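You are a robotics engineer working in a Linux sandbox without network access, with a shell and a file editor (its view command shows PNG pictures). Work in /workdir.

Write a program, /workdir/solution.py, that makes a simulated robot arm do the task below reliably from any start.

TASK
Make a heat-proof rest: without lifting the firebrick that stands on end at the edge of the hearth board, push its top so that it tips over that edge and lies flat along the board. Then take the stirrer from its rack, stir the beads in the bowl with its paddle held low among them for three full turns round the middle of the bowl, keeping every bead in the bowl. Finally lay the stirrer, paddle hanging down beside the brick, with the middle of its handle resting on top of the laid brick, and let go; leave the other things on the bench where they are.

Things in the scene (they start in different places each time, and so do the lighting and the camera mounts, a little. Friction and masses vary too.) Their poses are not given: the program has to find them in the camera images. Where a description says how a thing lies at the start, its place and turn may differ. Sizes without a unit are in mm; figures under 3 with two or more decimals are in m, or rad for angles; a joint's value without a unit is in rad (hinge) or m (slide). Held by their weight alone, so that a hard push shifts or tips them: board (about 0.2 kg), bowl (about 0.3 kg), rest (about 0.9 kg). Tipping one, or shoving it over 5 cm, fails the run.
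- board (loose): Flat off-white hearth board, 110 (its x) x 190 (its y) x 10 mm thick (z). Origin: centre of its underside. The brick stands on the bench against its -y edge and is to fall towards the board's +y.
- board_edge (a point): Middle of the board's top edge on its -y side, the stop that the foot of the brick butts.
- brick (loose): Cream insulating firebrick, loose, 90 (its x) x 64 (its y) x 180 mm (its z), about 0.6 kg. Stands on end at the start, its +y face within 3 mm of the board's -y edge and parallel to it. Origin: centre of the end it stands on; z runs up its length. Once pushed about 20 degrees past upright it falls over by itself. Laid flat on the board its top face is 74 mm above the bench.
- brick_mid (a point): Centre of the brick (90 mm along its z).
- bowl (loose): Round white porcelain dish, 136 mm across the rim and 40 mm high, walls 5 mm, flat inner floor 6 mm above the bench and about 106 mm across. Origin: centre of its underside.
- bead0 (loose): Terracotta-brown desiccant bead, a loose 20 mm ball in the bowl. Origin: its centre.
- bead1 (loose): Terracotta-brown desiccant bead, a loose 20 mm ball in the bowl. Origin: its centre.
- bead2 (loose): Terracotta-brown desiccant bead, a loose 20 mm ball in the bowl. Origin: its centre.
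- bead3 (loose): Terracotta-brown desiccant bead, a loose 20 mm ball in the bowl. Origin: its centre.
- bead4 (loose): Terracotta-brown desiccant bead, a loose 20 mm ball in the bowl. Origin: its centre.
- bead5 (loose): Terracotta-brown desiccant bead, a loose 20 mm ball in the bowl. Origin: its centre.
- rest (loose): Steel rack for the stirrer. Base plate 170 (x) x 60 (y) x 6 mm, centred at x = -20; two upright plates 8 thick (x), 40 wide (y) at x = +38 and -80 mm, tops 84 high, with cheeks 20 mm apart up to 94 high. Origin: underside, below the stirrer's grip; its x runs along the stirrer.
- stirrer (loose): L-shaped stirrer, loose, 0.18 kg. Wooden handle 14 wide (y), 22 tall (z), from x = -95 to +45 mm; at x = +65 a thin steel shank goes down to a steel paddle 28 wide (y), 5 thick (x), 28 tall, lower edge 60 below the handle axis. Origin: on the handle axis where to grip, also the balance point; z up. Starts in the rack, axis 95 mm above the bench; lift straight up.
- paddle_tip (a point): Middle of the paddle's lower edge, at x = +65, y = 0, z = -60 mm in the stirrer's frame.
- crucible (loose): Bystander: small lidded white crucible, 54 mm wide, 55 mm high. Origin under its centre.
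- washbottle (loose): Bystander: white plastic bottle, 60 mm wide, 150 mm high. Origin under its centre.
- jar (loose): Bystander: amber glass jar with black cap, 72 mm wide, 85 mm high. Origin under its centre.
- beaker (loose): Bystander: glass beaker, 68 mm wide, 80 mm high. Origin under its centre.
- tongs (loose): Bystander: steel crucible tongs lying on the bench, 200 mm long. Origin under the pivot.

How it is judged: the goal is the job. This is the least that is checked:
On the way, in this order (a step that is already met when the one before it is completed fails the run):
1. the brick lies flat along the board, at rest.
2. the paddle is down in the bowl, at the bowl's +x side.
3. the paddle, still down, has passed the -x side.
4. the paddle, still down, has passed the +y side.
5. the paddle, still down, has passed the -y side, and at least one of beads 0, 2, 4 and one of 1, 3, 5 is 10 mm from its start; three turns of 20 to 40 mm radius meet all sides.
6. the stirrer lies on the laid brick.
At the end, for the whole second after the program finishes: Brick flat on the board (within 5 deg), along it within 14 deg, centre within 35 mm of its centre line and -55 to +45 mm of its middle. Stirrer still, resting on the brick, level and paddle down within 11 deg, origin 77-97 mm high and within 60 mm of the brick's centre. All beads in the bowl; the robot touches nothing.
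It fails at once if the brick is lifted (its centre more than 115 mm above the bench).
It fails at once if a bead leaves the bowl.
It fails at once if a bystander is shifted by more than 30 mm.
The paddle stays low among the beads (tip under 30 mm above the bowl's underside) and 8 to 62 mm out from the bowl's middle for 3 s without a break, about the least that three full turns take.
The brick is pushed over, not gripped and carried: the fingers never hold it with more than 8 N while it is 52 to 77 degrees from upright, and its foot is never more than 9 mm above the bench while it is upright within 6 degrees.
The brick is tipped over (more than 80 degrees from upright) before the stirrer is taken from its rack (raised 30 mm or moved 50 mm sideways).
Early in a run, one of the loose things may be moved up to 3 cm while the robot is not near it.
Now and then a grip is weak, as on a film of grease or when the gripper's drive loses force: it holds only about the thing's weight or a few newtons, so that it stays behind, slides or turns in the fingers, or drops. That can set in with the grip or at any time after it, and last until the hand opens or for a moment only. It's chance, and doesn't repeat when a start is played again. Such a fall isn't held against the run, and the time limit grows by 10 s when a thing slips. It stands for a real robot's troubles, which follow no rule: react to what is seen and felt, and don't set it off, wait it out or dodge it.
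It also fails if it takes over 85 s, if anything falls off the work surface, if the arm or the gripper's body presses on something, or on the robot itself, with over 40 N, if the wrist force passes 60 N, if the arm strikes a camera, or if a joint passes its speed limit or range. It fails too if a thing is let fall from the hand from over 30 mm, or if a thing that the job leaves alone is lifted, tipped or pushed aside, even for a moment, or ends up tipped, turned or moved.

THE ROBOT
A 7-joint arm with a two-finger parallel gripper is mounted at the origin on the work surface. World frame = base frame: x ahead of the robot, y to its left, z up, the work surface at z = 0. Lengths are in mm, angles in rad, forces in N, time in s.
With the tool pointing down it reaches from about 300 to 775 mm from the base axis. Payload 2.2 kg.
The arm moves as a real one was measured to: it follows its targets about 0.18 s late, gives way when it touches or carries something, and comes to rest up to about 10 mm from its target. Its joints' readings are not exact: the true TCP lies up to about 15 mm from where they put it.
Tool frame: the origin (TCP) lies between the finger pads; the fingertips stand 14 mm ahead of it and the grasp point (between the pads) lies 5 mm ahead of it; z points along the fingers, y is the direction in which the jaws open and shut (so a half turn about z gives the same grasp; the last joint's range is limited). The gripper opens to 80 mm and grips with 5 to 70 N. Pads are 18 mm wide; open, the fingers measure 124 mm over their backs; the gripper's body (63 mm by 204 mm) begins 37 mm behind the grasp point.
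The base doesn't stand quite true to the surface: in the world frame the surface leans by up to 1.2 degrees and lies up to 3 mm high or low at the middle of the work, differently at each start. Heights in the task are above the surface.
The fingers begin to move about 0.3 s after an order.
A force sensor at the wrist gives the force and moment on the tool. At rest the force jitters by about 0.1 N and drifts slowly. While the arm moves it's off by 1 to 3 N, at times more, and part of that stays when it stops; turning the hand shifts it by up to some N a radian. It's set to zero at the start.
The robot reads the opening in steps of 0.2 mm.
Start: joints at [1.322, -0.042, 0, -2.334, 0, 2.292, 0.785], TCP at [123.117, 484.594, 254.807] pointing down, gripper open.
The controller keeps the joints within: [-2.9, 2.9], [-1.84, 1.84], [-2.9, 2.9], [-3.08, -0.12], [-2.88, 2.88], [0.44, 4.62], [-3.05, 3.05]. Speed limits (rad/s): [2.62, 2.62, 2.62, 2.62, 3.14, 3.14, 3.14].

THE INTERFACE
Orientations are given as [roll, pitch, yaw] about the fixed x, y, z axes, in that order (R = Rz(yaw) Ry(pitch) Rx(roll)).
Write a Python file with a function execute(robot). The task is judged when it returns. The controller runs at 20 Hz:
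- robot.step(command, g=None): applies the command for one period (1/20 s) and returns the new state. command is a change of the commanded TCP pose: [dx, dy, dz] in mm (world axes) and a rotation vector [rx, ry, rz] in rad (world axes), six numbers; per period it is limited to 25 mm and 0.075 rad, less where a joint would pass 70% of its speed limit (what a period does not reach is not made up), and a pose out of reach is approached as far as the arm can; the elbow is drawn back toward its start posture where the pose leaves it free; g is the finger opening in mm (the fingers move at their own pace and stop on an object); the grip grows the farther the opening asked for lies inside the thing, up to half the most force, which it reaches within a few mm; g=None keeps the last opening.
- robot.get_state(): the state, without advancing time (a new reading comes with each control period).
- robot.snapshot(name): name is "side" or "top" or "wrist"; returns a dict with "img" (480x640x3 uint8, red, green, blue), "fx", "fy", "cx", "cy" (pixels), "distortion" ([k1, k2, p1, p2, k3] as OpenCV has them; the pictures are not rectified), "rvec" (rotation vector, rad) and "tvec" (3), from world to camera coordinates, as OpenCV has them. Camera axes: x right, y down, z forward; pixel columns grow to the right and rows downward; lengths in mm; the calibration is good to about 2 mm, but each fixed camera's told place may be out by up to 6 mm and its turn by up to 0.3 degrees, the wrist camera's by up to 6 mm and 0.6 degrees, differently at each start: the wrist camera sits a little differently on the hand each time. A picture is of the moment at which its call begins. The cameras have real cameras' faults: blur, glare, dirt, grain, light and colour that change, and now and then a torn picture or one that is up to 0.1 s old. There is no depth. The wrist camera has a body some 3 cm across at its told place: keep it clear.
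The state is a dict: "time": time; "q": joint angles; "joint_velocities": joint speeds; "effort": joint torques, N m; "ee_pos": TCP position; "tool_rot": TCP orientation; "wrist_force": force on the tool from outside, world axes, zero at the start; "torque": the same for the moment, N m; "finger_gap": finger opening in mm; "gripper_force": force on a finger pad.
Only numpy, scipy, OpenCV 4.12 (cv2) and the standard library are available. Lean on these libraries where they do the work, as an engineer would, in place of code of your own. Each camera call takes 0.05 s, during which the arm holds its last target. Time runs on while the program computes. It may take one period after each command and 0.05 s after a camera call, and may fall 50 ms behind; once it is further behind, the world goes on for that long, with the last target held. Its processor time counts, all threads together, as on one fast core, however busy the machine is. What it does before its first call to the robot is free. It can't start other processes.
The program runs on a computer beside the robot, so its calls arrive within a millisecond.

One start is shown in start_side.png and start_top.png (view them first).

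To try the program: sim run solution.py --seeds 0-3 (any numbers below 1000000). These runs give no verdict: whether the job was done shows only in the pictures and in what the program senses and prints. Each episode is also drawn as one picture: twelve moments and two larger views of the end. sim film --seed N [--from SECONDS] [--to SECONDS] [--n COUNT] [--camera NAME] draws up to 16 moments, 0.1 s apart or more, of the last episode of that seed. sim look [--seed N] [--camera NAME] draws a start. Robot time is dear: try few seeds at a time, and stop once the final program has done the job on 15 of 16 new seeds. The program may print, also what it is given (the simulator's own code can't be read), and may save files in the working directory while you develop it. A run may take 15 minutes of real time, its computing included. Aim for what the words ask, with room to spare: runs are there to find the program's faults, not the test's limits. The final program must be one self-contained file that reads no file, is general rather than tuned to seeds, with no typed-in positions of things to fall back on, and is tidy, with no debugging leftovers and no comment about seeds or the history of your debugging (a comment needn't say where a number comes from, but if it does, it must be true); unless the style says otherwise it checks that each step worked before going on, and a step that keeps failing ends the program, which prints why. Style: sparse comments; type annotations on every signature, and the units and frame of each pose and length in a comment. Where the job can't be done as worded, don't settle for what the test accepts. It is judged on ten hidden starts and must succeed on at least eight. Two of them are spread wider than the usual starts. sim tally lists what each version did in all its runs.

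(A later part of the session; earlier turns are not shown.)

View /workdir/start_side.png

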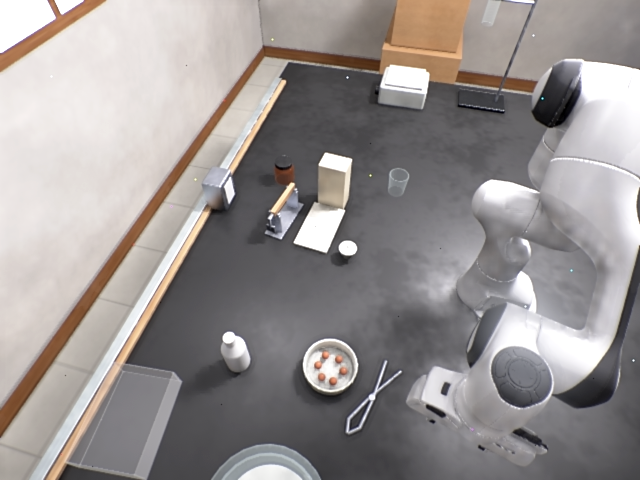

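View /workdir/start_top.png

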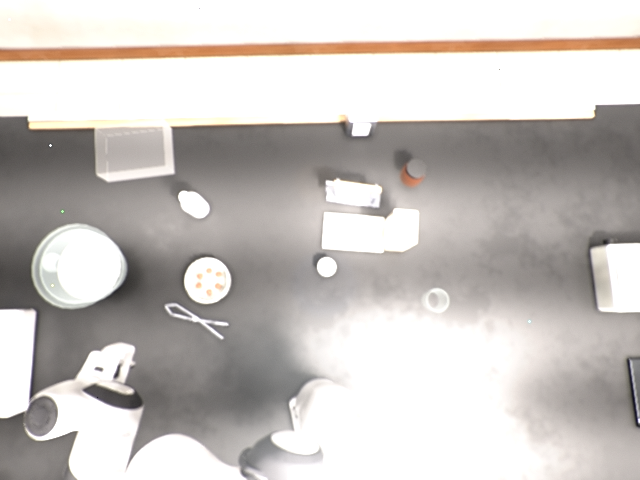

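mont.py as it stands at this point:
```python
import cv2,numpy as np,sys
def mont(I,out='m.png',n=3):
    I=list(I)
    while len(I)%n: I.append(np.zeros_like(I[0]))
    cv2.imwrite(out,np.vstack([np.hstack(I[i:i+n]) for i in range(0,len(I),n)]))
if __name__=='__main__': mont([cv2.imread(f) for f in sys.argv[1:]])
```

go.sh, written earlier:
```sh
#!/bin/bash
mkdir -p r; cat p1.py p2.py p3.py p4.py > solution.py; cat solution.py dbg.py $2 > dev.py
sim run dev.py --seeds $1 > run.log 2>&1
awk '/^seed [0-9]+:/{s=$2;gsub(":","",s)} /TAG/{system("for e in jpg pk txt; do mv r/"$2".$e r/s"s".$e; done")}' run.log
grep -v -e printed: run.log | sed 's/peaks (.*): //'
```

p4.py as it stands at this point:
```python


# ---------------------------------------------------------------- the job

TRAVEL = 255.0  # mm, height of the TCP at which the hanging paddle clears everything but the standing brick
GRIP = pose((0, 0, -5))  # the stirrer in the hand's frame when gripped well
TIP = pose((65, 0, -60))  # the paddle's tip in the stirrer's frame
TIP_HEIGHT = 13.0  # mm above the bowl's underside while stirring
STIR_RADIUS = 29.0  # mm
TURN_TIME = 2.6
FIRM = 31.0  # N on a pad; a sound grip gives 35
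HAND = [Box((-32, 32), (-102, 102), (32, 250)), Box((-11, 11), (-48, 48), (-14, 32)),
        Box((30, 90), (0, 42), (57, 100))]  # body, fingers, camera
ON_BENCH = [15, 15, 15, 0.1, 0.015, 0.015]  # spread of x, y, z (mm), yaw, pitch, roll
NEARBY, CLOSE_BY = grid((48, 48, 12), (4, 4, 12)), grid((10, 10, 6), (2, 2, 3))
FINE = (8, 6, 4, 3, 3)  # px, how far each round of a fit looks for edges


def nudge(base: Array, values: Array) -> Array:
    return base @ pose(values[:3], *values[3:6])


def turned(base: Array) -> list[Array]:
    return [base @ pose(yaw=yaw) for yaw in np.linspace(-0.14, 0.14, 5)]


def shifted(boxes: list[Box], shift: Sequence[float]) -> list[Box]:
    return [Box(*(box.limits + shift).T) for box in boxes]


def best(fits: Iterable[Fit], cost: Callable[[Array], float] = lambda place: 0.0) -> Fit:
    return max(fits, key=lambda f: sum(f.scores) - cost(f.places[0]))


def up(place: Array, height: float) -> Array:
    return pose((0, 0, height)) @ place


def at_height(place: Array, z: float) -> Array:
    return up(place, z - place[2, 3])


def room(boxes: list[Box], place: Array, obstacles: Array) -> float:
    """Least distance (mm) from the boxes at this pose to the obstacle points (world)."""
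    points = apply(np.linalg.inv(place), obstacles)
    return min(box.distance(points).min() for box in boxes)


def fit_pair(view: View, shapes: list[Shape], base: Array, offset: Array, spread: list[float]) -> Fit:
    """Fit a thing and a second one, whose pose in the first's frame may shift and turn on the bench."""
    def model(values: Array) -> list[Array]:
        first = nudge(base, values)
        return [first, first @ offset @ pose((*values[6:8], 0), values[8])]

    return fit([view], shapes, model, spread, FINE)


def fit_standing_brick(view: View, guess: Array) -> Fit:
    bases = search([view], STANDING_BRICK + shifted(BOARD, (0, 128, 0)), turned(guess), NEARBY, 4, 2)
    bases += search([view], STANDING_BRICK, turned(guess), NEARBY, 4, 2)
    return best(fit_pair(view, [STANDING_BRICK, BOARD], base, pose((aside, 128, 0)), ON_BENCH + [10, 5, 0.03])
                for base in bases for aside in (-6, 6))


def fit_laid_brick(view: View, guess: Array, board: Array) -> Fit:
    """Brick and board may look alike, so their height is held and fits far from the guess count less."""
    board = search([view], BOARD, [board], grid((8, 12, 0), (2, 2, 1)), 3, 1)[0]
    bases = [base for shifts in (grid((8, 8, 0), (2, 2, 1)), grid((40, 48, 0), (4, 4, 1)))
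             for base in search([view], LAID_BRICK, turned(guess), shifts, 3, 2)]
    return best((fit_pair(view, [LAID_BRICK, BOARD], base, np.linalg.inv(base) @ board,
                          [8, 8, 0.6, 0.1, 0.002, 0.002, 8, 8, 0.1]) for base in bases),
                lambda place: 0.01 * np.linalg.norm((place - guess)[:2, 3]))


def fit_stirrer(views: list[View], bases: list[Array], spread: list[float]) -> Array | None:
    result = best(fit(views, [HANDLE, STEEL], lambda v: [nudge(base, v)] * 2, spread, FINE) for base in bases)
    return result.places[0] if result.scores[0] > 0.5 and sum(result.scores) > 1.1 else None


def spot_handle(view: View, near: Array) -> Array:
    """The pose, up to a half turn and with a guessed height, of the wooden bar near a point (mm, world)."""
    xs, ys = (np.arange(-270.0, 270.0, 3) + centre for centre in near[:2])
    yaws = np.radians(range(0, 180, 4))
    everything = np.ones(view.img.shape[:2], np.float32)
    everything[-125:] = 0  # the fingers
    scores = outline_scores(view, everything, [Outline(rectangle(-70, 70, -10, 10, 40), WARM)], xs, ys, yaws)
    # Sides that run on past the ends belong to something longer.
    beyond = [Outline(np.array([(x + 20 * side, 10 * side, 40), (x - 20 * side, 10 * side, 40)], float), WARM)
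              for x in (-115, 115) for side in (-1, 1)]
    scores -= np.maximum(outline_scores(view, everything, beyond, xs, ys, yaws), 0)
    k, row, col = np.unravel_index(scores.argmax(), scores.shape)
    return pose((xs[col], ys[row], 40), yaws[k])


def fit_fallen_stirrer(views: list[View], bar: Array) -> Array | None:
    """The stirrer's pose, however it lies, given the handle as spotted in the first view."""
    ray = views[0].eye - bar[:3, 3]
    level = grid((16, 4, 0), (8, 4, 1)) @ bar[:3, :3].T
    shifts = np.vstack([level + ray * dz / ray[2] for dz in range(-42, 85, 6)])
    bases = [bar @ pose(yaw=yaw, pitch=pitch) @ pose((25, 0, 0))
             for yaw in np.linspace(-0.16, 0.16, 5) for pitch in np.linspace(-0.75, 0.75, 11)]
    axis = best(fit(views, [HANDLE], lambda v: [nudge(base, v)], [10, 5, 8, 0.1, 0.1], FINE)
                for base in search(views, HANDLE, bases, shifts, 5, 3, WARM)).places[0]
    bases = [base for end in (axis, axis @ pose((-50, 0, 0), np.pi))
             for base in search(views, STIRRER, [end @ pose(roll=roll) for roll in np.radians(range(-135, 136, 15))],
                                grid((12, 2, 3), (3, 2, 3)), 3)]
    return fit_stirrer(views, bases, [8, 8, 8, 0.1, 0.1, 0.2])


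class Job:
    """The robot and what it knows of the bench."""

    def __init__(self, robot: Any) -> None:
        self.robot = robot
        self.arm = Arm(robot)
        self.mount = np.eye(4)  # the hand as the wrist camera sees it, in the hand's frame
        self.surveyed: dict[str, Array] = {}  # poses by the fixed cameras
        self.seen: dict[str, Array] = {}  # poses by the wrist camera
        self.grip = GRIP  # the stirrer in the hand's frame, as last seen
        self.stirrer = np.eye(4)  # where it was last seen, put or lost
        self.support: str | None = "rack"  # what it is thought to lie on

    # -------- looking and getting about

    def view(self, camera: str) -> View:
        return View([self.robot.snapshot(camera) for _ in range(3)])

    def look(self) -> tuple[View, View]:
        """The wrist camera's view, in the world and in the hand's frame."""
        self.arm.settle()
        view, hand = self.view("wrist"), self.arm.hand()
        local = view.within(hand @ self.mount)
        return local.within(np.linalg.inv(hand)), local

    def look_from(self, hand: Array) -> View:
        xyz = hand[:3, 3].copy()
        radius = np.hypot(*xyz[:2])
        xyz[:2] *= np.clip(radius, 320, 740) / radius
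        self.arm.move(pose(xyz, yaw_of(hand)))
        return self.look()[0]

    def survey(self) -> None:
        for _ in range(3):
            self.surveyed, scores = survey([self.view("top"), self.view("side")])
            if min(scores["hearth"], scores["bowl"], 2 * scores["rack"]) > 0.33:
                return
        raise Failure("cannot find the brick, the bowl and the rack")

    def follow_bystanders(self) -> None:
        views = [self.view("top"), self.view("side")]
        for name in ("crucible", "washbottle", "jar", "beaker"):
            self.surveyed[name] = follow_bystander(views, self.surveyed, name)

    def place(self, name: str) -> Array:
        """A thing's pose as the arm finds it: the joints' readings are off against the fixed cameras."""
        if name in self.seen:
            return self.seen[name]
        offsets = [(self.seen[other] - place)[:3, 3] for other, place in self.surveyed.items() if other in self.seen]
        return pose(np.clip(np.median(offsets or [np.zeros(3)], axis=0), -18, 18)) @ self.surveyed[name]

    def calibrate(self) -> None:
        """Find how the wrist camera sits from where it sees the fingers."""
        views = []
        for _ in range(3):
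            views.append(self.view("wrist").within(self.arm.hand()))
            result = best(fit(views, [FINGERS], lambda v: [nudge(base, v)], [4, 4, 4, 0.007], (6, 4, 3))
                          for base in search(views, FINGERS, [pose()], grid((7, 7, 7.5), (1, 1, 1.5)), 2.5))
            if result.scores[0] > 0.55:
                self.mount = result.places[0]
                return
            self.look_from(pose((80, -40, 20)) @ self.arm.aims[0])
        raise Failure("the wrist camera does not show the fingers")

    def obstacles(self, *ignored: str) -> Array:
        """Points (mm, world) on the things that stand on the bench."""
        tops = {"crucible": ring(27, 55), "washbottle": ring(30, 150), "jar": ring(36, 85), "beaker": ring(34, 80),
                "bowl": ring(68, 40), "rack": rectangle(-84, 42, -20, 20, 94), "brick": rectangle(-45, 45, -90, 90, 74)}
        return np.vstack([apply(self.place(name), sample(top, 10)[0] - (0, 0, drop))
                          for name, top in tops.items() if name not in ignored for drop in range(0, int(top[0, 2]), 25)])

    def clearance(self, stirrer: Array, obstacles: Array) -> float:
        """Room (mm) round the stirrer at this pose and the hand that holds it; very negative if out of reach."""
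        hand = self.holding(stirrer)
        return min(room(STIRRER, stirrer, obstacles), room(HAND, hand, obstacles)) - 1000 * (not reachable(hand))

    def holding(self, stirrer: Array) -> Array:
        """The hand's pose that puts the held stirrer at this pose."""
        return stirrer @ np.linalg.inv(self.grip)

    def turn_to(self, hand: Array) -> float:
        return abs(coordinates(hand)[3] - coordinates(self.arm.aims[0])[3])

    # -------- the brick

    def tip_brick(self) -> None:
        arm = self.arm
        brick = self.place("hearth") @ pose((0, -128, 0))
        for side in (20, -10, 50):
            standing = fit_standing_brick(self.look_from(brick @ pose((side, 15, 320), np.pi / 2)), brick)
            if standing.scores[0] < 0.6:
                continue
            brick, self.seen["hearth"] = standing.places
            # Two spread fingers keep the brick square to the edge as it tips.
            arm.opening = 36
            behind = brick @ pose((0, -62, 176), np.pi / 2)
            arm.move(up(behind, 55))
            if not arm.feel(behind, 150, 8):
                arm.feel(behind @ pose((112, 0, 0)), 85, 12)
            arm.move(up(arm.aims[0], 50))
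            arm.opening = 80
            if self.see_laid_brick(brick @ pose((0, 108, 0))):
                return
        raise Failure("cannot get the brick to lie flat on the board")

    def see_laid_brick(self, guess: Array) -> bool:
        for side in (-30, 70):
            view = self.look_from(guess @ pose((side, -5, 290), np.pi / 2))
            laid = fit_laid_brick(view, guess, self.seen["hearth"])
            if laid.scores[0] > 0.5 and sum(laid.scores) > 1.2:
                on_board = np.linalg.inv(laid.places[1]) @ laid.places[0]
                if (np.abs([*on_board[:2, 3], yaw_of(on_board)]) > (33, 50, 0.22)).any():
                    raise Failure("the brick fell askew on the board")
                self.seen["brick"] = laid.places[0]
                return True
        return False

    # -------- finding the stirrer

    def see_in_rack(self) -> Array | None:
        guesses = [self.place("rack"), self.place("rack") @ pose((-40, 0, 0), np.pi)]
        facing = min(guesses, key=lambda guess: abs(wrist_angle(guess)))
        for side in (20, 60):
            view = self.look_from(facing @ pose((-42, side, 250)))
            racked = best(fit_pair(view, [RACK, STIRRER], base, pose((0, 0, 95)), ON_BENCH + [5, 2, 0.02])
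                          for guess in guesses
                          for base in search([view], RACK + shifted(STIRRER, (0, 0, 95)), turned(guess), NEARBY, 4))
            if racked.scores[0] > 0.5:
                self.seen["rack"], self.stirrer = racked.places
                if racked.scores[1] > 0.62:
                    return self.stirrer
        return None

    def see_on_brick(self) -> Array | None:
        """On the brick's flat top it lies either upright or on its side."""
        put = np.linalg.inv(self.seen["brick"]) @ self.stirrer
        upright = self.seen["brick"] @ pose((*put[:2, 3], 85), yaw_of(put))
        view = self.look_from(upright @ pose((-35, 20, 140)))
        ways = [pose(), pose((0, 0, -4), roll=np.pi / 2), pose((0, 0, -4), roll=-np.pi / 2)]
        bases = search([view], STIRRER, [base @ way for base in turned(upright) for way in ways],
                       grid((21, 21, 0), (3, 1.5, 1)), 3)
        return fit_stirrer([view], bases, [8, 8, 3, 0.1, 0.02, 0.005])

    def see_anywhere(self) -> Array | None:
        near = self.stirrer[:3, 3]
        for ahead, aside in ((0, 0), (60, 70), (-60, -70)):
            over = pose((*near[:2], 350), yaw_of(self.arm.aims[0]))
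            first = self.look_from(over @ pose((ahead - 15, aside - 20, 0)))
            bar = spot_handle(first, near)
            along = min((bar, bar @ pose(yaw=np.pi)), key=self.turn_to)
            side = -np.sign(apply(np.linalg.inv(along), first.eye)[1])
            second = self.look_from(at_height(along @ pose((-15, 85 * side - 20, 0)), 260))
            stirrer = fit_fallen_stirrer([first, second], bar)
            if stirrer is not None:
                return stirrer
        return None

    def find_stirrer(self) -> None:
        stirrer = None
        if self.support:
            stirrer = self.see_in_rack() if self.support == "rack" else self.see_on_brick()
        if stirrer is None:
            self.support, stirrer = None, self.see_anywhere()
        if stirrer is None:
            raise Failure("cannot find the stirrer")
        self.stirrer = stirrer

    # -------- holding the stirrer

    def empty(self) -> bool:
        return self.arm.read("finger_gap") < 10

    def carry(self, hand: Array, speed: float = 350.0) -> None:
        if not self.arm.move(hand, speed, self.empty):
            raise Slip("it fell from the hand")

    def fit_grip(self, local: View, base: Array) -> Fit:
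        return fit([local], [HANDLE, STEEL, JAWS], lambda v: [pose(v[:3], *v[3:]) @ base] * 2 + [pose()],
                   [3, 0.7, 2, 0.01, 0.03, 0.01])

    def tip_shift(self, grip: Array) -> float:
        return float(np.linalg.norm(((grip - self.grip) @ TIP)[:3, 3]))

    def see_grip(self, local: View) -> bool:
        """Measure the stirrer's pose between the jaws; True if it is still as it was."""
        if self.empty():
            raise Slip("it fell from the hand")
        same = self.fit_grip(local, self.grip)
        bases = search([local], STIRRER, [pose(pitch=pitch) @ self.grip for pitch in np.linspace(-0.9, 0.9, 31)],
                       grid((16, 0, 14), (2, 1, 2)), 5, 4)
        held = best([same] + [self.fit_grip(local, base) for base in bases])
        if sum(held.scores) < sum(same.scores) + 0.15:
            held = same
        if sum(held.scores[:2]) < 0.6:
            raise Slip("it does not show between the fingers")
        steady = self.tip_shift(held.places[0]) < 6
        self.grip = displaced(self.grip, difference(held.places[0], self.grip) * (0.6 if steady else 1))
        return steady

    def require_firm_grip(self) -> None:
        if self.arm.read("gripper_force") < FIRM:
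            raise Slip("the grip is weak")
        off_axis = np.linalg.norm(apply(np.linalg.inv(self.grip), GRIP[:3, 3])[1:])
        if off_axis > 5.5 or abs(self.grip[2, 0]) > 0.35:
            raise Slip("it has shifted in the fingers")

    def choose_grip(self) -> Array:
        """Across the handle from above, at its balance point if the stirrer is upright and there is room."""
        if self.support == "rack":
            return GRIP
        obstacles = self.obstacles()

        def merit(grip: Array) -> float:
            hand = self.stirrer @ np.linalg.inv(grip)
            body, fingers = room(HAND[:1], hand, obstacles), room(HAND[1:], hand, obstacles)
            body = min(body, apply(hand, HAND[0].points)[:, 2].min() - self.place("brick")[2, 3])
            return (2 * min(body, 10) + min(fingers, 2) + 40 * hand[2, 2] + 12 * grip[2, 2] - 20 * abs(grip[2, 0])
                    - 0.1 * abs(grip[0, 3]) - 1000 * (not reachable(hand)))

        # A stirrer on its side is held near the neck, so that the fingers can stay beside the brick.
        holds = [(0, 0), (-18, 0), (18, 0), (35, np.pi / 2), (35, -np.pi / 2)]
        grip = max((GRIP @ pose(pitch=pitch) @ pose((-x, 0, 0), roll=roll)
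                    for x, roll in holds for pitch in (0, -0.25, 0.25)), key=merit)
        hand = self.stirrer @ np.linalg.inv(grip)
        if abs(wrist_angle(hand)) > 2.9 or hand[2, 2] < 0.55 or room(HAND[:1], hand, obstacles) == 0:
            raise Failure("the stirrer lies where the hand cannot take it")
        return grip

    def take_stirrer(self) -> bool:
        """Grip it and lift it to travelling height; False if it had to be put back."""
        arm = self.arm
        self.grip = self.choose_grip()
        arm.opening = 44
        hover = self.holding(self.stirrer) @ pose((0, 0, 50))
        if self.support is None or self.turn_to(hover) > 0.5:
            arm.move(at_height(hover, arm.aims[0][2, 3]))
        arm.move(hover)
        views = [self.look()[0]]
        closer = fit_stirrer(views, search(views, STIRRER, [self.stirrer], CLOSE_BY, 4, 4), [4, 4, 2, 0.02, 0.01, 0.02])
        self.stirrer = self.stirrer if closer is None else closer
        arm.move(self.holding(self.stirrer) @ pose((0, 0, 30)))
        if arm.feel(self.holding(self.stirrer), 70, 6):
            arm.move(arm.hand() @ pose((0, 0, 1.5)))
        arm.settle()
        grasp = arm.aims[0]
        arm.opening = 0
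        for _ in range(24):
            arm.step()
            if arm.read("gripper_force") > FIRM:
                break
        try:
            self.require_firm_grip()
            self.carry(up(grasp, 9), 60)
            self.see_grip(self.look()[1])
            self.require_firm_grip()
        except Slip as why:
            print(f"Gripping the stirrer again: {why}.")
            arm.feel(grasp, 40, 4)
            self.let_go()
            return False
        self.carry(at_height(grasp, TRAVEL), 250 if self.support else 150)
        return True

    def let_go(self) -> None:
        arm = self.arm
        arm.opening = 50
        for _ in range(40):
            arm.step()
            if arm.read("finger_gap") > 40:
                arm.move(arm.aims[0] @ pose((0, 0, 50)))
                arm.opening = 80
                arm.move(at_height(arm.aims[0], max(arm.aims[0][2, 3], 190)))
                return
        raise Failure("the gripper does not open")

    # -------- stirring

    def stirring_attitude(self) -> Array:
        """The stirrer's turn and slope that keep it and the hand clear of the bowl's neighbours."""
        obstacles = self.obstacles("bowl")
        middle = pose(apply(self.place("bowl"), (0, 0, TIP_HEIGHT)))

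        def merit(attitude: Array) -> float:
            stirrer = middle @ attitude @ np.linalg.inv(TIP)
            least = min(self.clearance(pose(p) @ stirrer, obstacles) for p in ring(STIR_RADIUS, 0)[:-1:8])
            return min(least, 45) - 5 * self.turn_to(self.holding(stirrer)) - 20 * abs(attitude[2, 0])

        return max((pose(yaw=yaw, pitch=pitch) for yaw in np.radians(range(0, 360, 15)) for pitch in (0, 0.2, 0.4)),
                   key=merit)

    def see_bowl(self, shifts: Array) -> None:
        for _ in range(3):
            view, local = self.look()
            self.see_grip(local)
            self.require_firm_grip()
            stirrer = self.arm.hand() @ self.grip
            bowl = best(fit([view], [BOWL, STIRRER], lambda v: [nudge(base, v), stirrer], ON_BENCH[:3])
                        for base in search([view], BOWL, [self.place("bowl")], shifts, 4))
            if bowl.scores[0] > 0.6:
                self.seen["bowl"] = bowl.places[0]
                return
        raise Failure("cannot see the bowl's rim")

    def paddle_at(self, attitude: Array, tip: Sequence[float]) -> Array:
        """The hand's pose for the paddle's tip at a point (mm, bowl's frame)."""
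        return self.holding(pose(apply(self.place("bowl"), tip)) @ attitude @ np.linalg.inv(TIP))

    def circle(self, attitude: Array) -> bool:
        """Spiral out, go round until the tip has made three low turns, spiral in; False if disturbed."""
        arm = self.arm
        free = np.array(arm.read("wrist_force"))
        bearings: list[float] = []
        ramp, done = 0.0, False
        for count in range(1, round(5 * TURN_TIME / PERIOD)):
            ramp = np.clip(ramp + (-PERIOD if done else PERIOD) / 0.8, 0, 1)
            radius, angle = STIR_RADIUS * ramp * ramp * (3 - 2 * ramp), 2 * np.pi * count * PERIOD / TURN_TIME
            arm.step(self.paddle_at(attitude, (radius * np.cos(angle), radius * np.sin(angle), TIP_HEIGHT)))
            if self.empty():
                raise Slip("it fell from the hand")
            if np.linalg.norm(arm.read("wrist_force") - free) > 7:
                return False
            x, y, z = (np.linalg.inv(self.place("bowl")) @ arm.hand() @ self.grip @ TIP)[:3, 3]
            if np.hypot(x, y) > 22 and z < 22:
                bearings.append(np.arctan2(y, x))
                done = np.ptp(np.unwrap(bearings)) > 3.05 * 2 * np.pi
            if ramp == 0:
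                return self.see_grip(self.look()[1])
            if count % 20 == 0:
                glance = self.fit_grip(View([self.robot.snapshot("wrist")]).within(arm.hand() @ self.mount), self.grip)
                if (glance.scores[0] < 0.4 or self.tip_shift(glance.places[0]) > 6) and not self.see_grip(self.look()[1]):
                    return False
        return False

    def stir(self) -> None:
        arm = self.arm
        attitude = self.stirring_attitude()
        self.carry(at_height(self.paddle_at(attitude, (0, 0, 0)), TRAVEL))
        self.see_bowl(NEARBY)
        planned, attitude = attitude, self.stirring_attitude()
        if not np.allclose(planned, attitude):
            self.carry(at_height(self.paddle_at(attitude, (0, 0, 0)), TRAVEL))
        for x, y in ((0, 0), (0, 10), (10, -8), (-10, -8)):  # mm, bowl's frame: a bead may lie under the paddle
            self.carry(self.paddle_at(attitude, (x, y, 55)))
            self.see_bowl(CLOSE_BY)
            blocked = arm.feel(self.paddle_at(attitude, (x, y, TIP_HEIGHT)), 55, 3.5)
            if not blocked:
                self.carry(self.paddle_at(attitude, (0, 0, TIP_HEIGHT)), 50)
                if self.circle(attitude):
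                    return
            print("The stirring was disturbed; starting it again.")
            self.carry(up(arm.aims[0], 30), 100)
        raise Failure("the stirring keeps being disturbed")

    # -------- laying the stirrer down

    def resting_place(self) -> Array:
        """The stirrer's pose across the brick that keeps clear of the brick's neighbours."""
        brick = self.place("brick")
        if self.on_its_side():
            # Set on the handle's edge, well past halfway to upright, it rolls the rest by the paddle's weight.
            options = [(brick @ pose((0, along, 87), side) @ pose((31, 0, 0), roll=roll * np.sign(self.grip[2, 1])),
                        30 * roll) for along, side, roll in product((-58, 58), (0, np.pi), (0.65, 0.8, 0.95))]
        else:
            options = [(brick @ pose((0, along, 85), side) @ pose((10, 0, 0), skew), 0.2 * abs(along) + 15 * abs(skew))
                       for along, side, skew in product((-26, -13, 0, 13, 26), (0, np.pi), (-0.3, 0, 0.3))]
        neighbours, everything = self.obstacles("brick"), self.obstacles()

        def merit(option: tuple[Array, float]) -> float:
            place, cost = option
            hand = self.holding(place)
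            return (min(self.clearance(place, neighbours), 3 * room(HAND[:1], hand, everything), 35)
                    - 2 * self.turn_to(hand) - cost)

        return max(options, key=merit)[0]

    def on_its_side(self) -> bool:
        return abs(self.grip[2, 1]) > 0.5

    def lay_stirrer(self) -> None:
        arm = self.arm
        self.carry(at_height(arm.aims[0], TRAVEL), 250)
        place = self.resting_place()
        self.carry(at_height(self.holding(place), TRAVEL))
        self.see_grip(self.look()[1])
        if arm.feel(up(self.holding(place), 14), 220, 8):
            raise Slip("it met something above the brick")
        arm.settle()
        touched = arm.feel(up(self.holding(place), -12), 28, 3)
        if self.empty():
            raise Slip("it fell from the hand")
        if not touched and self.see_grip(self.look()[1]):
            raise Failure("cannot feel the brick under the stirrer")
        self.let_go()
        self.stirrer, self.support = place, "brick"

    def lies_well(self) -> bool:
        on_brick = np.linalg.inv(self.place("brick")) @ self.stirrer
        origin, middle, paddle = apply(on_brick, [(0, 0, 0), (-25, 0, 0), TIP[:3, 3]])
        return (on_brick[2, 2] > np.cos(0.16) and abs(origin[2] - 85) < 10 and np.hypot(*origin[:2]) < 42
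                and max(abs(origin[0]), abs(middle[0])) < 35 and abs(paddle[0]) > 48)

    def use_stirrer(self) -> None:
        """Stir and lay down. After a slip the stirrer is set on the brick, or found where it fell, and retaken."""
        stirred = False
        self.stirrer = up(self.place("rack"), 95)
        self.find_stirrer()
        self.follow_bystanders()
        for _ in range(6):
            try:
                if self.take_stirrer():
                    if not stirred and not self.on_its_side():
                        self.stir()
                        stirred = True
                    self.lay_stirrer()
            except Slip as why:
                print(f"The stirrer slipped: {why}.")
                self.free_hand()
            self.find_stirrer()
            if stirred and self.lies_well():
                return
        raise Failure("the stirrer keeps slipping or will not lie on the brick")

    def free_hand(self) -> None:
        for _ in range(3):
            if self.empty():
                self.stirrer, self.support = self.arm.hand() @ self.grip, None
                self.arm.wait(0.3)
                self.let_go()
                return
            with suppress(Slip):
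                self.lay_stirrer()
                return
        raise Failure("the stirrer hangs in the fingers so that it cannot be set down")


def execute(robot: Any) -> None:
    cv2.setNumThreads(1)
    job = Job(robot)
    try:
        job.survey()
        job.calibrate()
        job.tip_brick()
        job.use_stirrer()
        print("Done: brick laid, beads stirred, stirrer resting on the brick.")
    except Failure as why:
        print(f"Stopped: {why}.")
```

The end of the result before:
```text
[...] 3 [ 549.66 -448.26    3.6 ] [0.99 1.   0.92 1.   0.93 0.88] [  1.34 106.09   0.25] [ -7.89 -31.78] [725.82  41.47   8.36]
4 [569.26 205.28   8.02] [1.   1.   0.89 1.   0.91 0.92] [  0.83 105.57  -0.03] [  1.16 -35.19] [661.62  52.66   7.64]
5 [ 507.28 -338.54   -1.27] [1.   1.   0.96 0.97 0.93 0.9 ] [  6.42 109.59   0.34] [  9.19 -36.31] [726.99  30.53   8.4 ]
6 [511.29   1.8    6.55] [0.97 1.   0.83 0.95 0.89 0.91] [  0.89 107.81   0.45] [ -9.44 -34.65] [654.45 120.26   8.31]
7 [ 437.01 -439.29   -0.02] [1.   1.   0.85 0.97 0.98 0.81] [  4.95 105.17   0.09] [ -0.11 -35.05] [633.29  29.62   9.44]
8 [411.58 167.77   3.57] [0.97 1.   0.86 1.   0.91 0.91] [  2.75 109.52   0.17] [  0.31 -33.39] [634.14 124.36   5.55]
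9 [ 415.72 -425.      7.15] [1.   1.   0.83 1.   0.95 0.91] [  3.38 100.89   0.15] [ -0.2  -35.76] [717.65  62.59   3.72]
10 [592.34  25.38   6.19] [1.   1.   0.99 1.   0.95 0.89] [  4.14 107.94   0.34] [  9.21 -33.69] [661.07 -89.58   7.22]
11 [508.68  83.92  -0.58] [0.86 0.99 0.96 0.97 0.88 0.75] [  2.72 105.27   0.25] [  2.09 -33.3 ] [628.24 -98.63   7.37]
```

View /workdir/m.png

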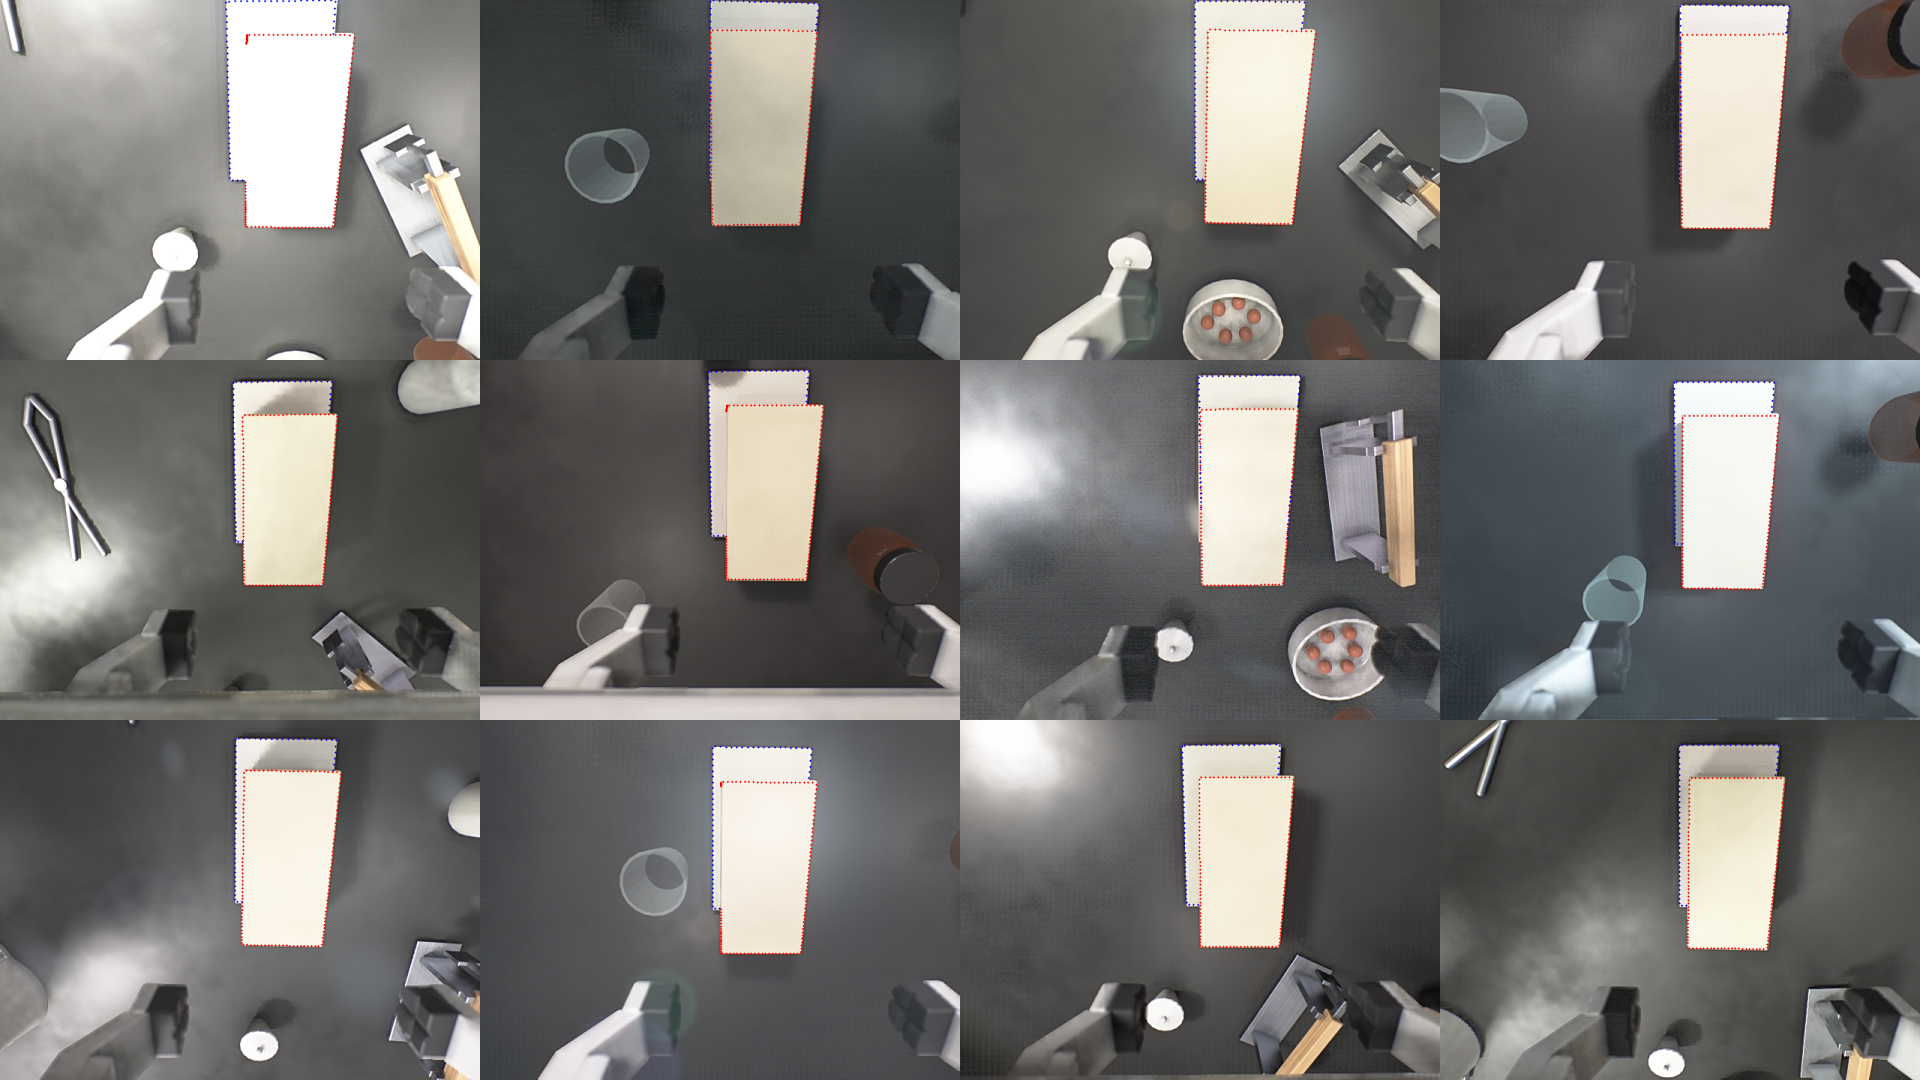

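```bash
cd /workdir; python3 - <<'E'
s=open('p4.py').read()
s=s.replace("search([view], BOARD, [board], grid((8, 12, 0), (2, 2, 1)), 3, 1)[0]","search([view], BOARD, [board @ pose((0, 12, 0))], grid((10, 18, 0), (2, 2, 1)), 3, 1)[0]  # the fall nudges it")
s=s.replace("self.see_laid_brick(brick @ pose((0, 108, 0)))","self.see_laid_brick(brick)").replace('''guess: Array) -> bool:
''','''stood: Array) -> bool:
        guess = stood @ pose((0, 107, 0))
''').replace('''            if laid.scores[0] > 0.5 and''','''            if fit([view], [STANDING_BRICK], lambda v: [nudge(stood, v)], [5, 8, 1]).scores[0] > laid.scores[0]:
                return False
            if laid.scores[0] > 0.5 and''')
open('p4.py','w').write(s)
E
mk(){ cat > $1 <<E

def _hook(arm):
    names=[];f=sys._getframe()
    while f: names.append(f.f_code.co_name);f=f.f_back
    if '$2' in names or 0<getattr(arm,'n',0)-$3<8:
        arm.n=getattr(arm,'n',0)+1
        if arm.n==$3: arm.opening=26;print('INJECT')
        if arm.n==$3+7 and arm.opening==26: arm.opening=0
_G['hook']=_hook
E
}
mk inj_bowl.py circle 50; mk inj_carry.py stir 14; mk inj_lay.py lay_stirrer 45; mk inj_over.py see_bowl 1
./go.sh 12-14 inj_bowl.py; ./go.sh 15-17 inj_carry.py
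```

```text
seed 12: ran (36.22 s, 2.82 s of it while the program computed)
  {'wrist_N': 3.57, 'joint_speed': 0.28}
     27.2 ** INJECT
     29.1 ** The stirrer slipped: it does not show between the fingers.
     34.7 ** Stopped: the stirrer hangs in the fingers so that it cannot be set down.
    seen r [29. 30. 28.] z [12. 14. 15.]
    TAG 493135 end 34.4 weak [(28.0, 1, 17.3)]
seed 13: ran (82.29 s, 5.09 s of it while the program computed)
  {'wrist_N': 9.91, 'joint_speed': 0.49}
     27.8 ** INJECT
     29.2 ** The stirrer slipped: it fell from the hand.
     40.8 ** Gripping the stirrer again: the grip is weak.
    on brick [ 15.1 -14.2  86.5] tilt 0.3
     80.5 ** Done: brick laid, beads stirred, stirrer resting on the brick.
    seen r [28. 30. 31. 28. 30. 29. 27. 33. 27. 29. 30. 15.] z [13. 14. 14. 13. 15. 13. 13. 14. 13. 15. 14. 13.]
    TAG 493018 end 80.2 weak [(28.6, 2, 0.0), (29.8, 1, 1.0), (40.0, 24, 24.1)]
seed 14: stopped at 85.00 s: out of time (85.0 s, 4.88 s of it while the program computed)
  {'wrist_N': 19.64, 'joint_speed': 0.37}
     27.8 ** INJECT
     29.5 ** The stirrer slipped: it fell from the hand.
     41.0 ** Gripping the stirrer again: the grip is weak.
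     52.6 ** Gripping the stirrer again: it has shifted in the fingers.
     64.5 ** Gripping the stirrer again: it has shifted in the fingers.
     76.0 ** Gripping the stirrer again: the grip is weak.
    seen r [28. 30. 31.] z [13. 14. 15.]
    TAG 472602 end 85.0 weak [(28.6, 1, 10.4), (28.7, 30, 1.7), (75.4, 2, 11.6), (76.1, 8, 0.0)]
seed 12 drawn, picture: /workdir/pics/film_41_12.png
seed 13 drawn, picture: /workdir/pics/film_41_13.png
seed 14 drawn, picture: /workdir/pics/film_41_14.png
3 run
seed 15: ran (26.17 s, 2.02 s of it while the program computed)
  {'wrist_N': 3.2, 'joint_speed': 0.36}
     18.7 ** INJECT
     19.6 ** The stirrer slipped: it fell from the hand.
     24.8 ** Stopped: the stirrer lies where the hand cannot take it.
    seen r [] z []
    TAG 481339 end 24.1 weak []
seed 16: ran (28.48 s, 1.93 s of it while the program computed)
  {'wrist_N': 2.68, 'joint_speed': 0.42}
     21.1 ** INJECT
     22.0 ** The stirrer slipped: it fell from the hand.
     27.1 ** Stopped: the stirrer lies where the hand cannot take it.
    seen r [] z []
    TAG 504253 end 26.5 weak []
seed 17: ran (60.98 s, 3.73 s of it while the program computed)
  {'wrist_N': 7.71, 'joint_speed': 0.42}
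     18.3 ** INJECT
     19.2 ** The stirrer slipped: it fell from the hand.
    on brick [-6.6 -2.7 85.7] tilt 0.2
     59.3 ** Done: brick laid, beads stirred, stirrer resting on the brick.
    seen r [28. 32. 29. 25. 36. 22. 33. 32. 13.] z [12. 13. 14. 13. 14. 12. 13. 13. 14.]
    TAG 481256 end 59.0 weak []
seed 15 drawn, picture: /workdir/pics/film_44_15.png
seed 16 drawn, picture: /workdir/pics/film_44_16.png
seed 17 drawn, picture: /workdir/pics/film_44_17.png
3 run
```

```bash
cd /workdir; for s in 12 13 14 15 16 17; do echo == $s; sed -n '/INJECT/,$p' r/s$s.txt | head -24; done; cat > after.py <<'E'
import cv2,sys,numpy as np
from mont import mont
I=[];n=int(sys.argv[1])
for s in sys.argv[2:]:
    im=cv2.imread(f'r/s{s}.jpg');T=[im[r:r+360,c:c+480] for r in range(0,len(im),360) for c in range(0,1920,480)];k=0
    for l in open(f'r/s{s}.txt'):
        if 'INJECT' in l or 'slipped' in l:break
        k+= '**' not in l and 'contact' not in l
    I+=(T[k:]+[T[0]*0]*n)[:n]
mont(I,n=4)
E
python3 after.py 4 12 13 14 15 16 17
```

View /workdir/m.png

```text
== 12
 27.2 ** INJECT
 29.1 see_grip           [ -1.2  -0.3 -11.   -0.2 -34.1   0.1] [] 0.30 0.16 0.04
 29.1 ** The stirrer slipped: it does not show between the fingers.
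 33.3 see_grip           [-13.9  -0.3 -12.4  -0.3 -32.8   0.1] [] 0.30 0.20 0.02
 34.0 see_grip           [ 4.2  0.3 -0.7 -0.2  0.4  0.1] [] 0.24 0.09 0.00
 34.7 see_grip           [-10.2   0.1  -9.3  -0.1 -42.1   0.2] [] 0.26 0.13 0.00
 34.7 ** Stopped: the stirrer hangs in the fingers so that it cannot be set down.
== 13
 27.8 ** INJECT
 29.2 ** The stirrer slipped: it fell from the hand.
 34.9 fit_fallen_stirrer [411.1  87.   32.1  75.2 -20.1   0.3] [] 0.92
 35.1 fit_fallen_stirrer [413.3  93.9  34.2  75.1 -19.5  -1.6] [] 0.95 0.75
 37.7 take_stirrer       [408.6 107.1  38.1  75.4 -19.7  -1.2] [] 0.89 0.82
 40.8 see_grip           [ 0.3  0.2  6.  -0.   0.2 -0.1] [] 0.85 0.80 0.03
 40.8 ** Gripping the stirrer again: the grip is weak.
 46.7 fit_fallen_stirrer [413.   94.   57.1  74.9 -21.5   0.5] [] 0.95
 46.9 fit_fallen_stirrer [412.8  93.   56.3  75.1 -19.8  -0.2] [] 0.94 0.86
 49.8 take_stirrer       [406.6 101.6  49.2  75.8 -19.9  -1.4] [] 0.77 0.74
 52.9 see_grip           [ 0.9  0.3 -5.  -0.3  0.5 -0.1] [] 0.91 0.85 0.00
 56.6 see_grip           [ 1.4  0.7 -4.5 -0.3  0.9  0.1] [] 0.94 0.91 0.10
 56.7 see_bowl           [442.8 194.8   8.6   0.    0.    0. ] [] 1.00 0.37
 58.9 see_grip           [ 0.5  0.7 -5.1 -0.3  0.6 -0.1] [] 0.99 0.80 0.00
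 58.9 see_bowl           [439.8 199.4   9.2   0.    0.    0. ] [] 1.00 0.22
 68.1 see_grip           [ 1.9  0.1 -3.5 -0.5  0.8 -0.1] [] 0.94 0.88 0.15
 71.2 see_grip           [ 1.   0.6 -4.8 -0.4  0.7 -0.1] [] 0.98 0.86 0.00
 75.3 see_grip           [ 1.2  1.  -4.8 -0.2  0.7  0. ] [] 0.95 0.76 0.00
 77.5 contact lay_stirrer [ 1.5  0.5 18.2]
 80.5 see_on_brick       [ 515.8 -325.7   88.4   -6.     0.4   -0.8] [] 0.95 0.52
 80.5 ** Done: brick laid, beads stirred, stirrer resting on the brick.
== 14
 27.8 ** INJECT
 29.5 ** The stirrer slipped: it fell from the hand.
 35.1 fit_fallen_stirrer [482.  171.2  51.5  71.8  13.2  -0. ] [] 0.87
 35.3 fit_fallen_stirrer [ 484.   168.2   41.6   71.8   13.1 -103.4] [] 0.88 0.64
 37.7 take_stirrer       [ 485.5  160.6   30.7   72.2   13.1 -104.2] [] 0.83 0.43
 38.4 contact take_stirrer [-3.4 14.2 38.2]
 41.0 ** Gripping the stirrer again: the grip is weak.
 46.6 fit_fallen_stirrer [486.8 168.3  48.   70.5  13.3  -0.4] [] 0.84
 46.8 fit_fallen_stirrer [489.2 165.7  52.2  70.6  13.5 -83. ] [] 0.87 0.84
 49.5 take_stirrer       [487.8 173.2  50.4  70.8  13.5 -83.1] [] 0.81 0.67
 50.5 contact take_stirrer [0.6 3.2 7.3]
 52.6 see_grip           [-19.7  -0.2 -36.1   0.1 -34.4 -90. ] [] 0.31 0.43 0.25
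 52.6 ** Gripping the stirrer again: it has shifted in the fingers.
 58.3 fit_fallen_stirrer [486.8 164.5  49.1  69.9   0.5  -0. ] [] 0.85
 58.5 fit_fallen_stirrer [489.6 164.5  55.   70.3  11.9 -84.3] [] 0.88 0.77
 61.3 take_stirrer       [487.9 173.2  49.8  70.5  12.3 -83.9] [] 0.92 0.73
 62.3 contact take_stirrer [2.1 0.6 7. ]
 64.5 see_grip           [-12.7   0.3 -36.    0.1 -31.  -90. ] [] 0.24 0.49 0.23
 64.5 ** Gripping the stirrer again: it has shifted in the fingers.
 70.3 fit_fallen_stirrer [488.5 165.8  48.7  68.7   3.2   0.1] [] 0.85
 70.5 fit_fallen_stirrer [493.8 169.9  55.2  68.6  10.8 -88.8] [] 0.92 0.73
 73.2 take_stirrer       [489.4 173.9  48.   69.2  11.5 -88.7] [] 0.85 0.61
 74.2 contact take_stirrer [ 1.3  1.8 11. ]
 76.0 ** Gripping the stirrer again: the grip is weak.
== 15
 18.7 ** INJECT
 19.6 ** The stirrer slipped: it fell from the hand.
 24.6 fit_fallen_stirrer [ 601.8 -130.1   20.    44.6    1.2    0. ] [] 0.94
 24.8 fit_fallen_stirrer [ 602.5 -130.3    9.2   44.7    1.    95.1] [] 0.95 0.61
 24.8 ** Stopped: the stirrer lies where the hand cannot take it.
== 16
 21.1 ** INJECT
 22.0 ** The stirrer slipped: it fell from the hand.
 26.9 fit_fallen_stirrer [485.4   4.8  51.7  48.8 -20.4  -0.3] [] 0.79
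 27.1 fit_fallen_stirrer [485.3   5.6  45.6  51.4 -14.7 131.9] [] 0.84 0.66
 27.1 ** Stopped: the stirrer lies where the hand cannot take it.
== 17
 18.3 ** INJECT
 19.2 ** The stirrer slipped: it fell from the hand.
 24.0 fit_fallen_stirrer [ 530.4 -272.    38.7  103.7  -15.9   -1.1] [] 0.96
 24.2 fit_fallen_stirrer [ 530.3 -271.6   38.8  103.6  -16.1   -0.9] [] 0.95 0.82
 26.6 take_stirrer       [ 530.1 -266.2   45.   103.9  -16.2   -1.1] [] 0.99 0.72
 29.4 see_grip           [ 1.   0.2 -6.1  0.  -0.1 -0.3] [] 1.00 0.74 0.03
 33.6 see_grip           [ 0.8  0.2 -6.7 -0.2  0.  -0.1] [] 0.83 0.79 0.03
 33.7 see_bowl           [ 412.9 -313.2    1.9    0.     0.     0. ] [] 0.99 0.48
 35.6 see_grip           [ 1.5  0.4 -6.6 -0.2  0.  -0.3] [] 0.84 0.81 0.03
 35.7 see_bowl           [ 414.3 -309.6    2.3    0.     0.     0. ] [] 1.00 0.34
 38.6 see_grip           [ 0.7  0.9 -6.1 -0.2  0.2 -0.4] [] 0.88 0.83 0.03
 44.6 see_grip           [ 1.2  1.  -6.3 -0.2 -0.3 -0.5] [] 0.79 0.85 0.02
 49.2 see_grip           [ 0.8  0.5 -5.3 -0.3  0.3 -0.6] [] 0.77 0.66 0.03
 53.6 see_grip           [ 1.   0.6 -4.9 -0.1  0.  -0.6] [] 0.83 0.87 0.00
 55.9 contact lay_stirrer [ 0.   0.8 18.4]
 59.3 see_on_brick       [486.  201.2  93.3 176.8   1.6   0.1] [] 0.88 0.75
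 59.3 ** Done: brick laid, beads stirred, stirrer resting on the brick.
```

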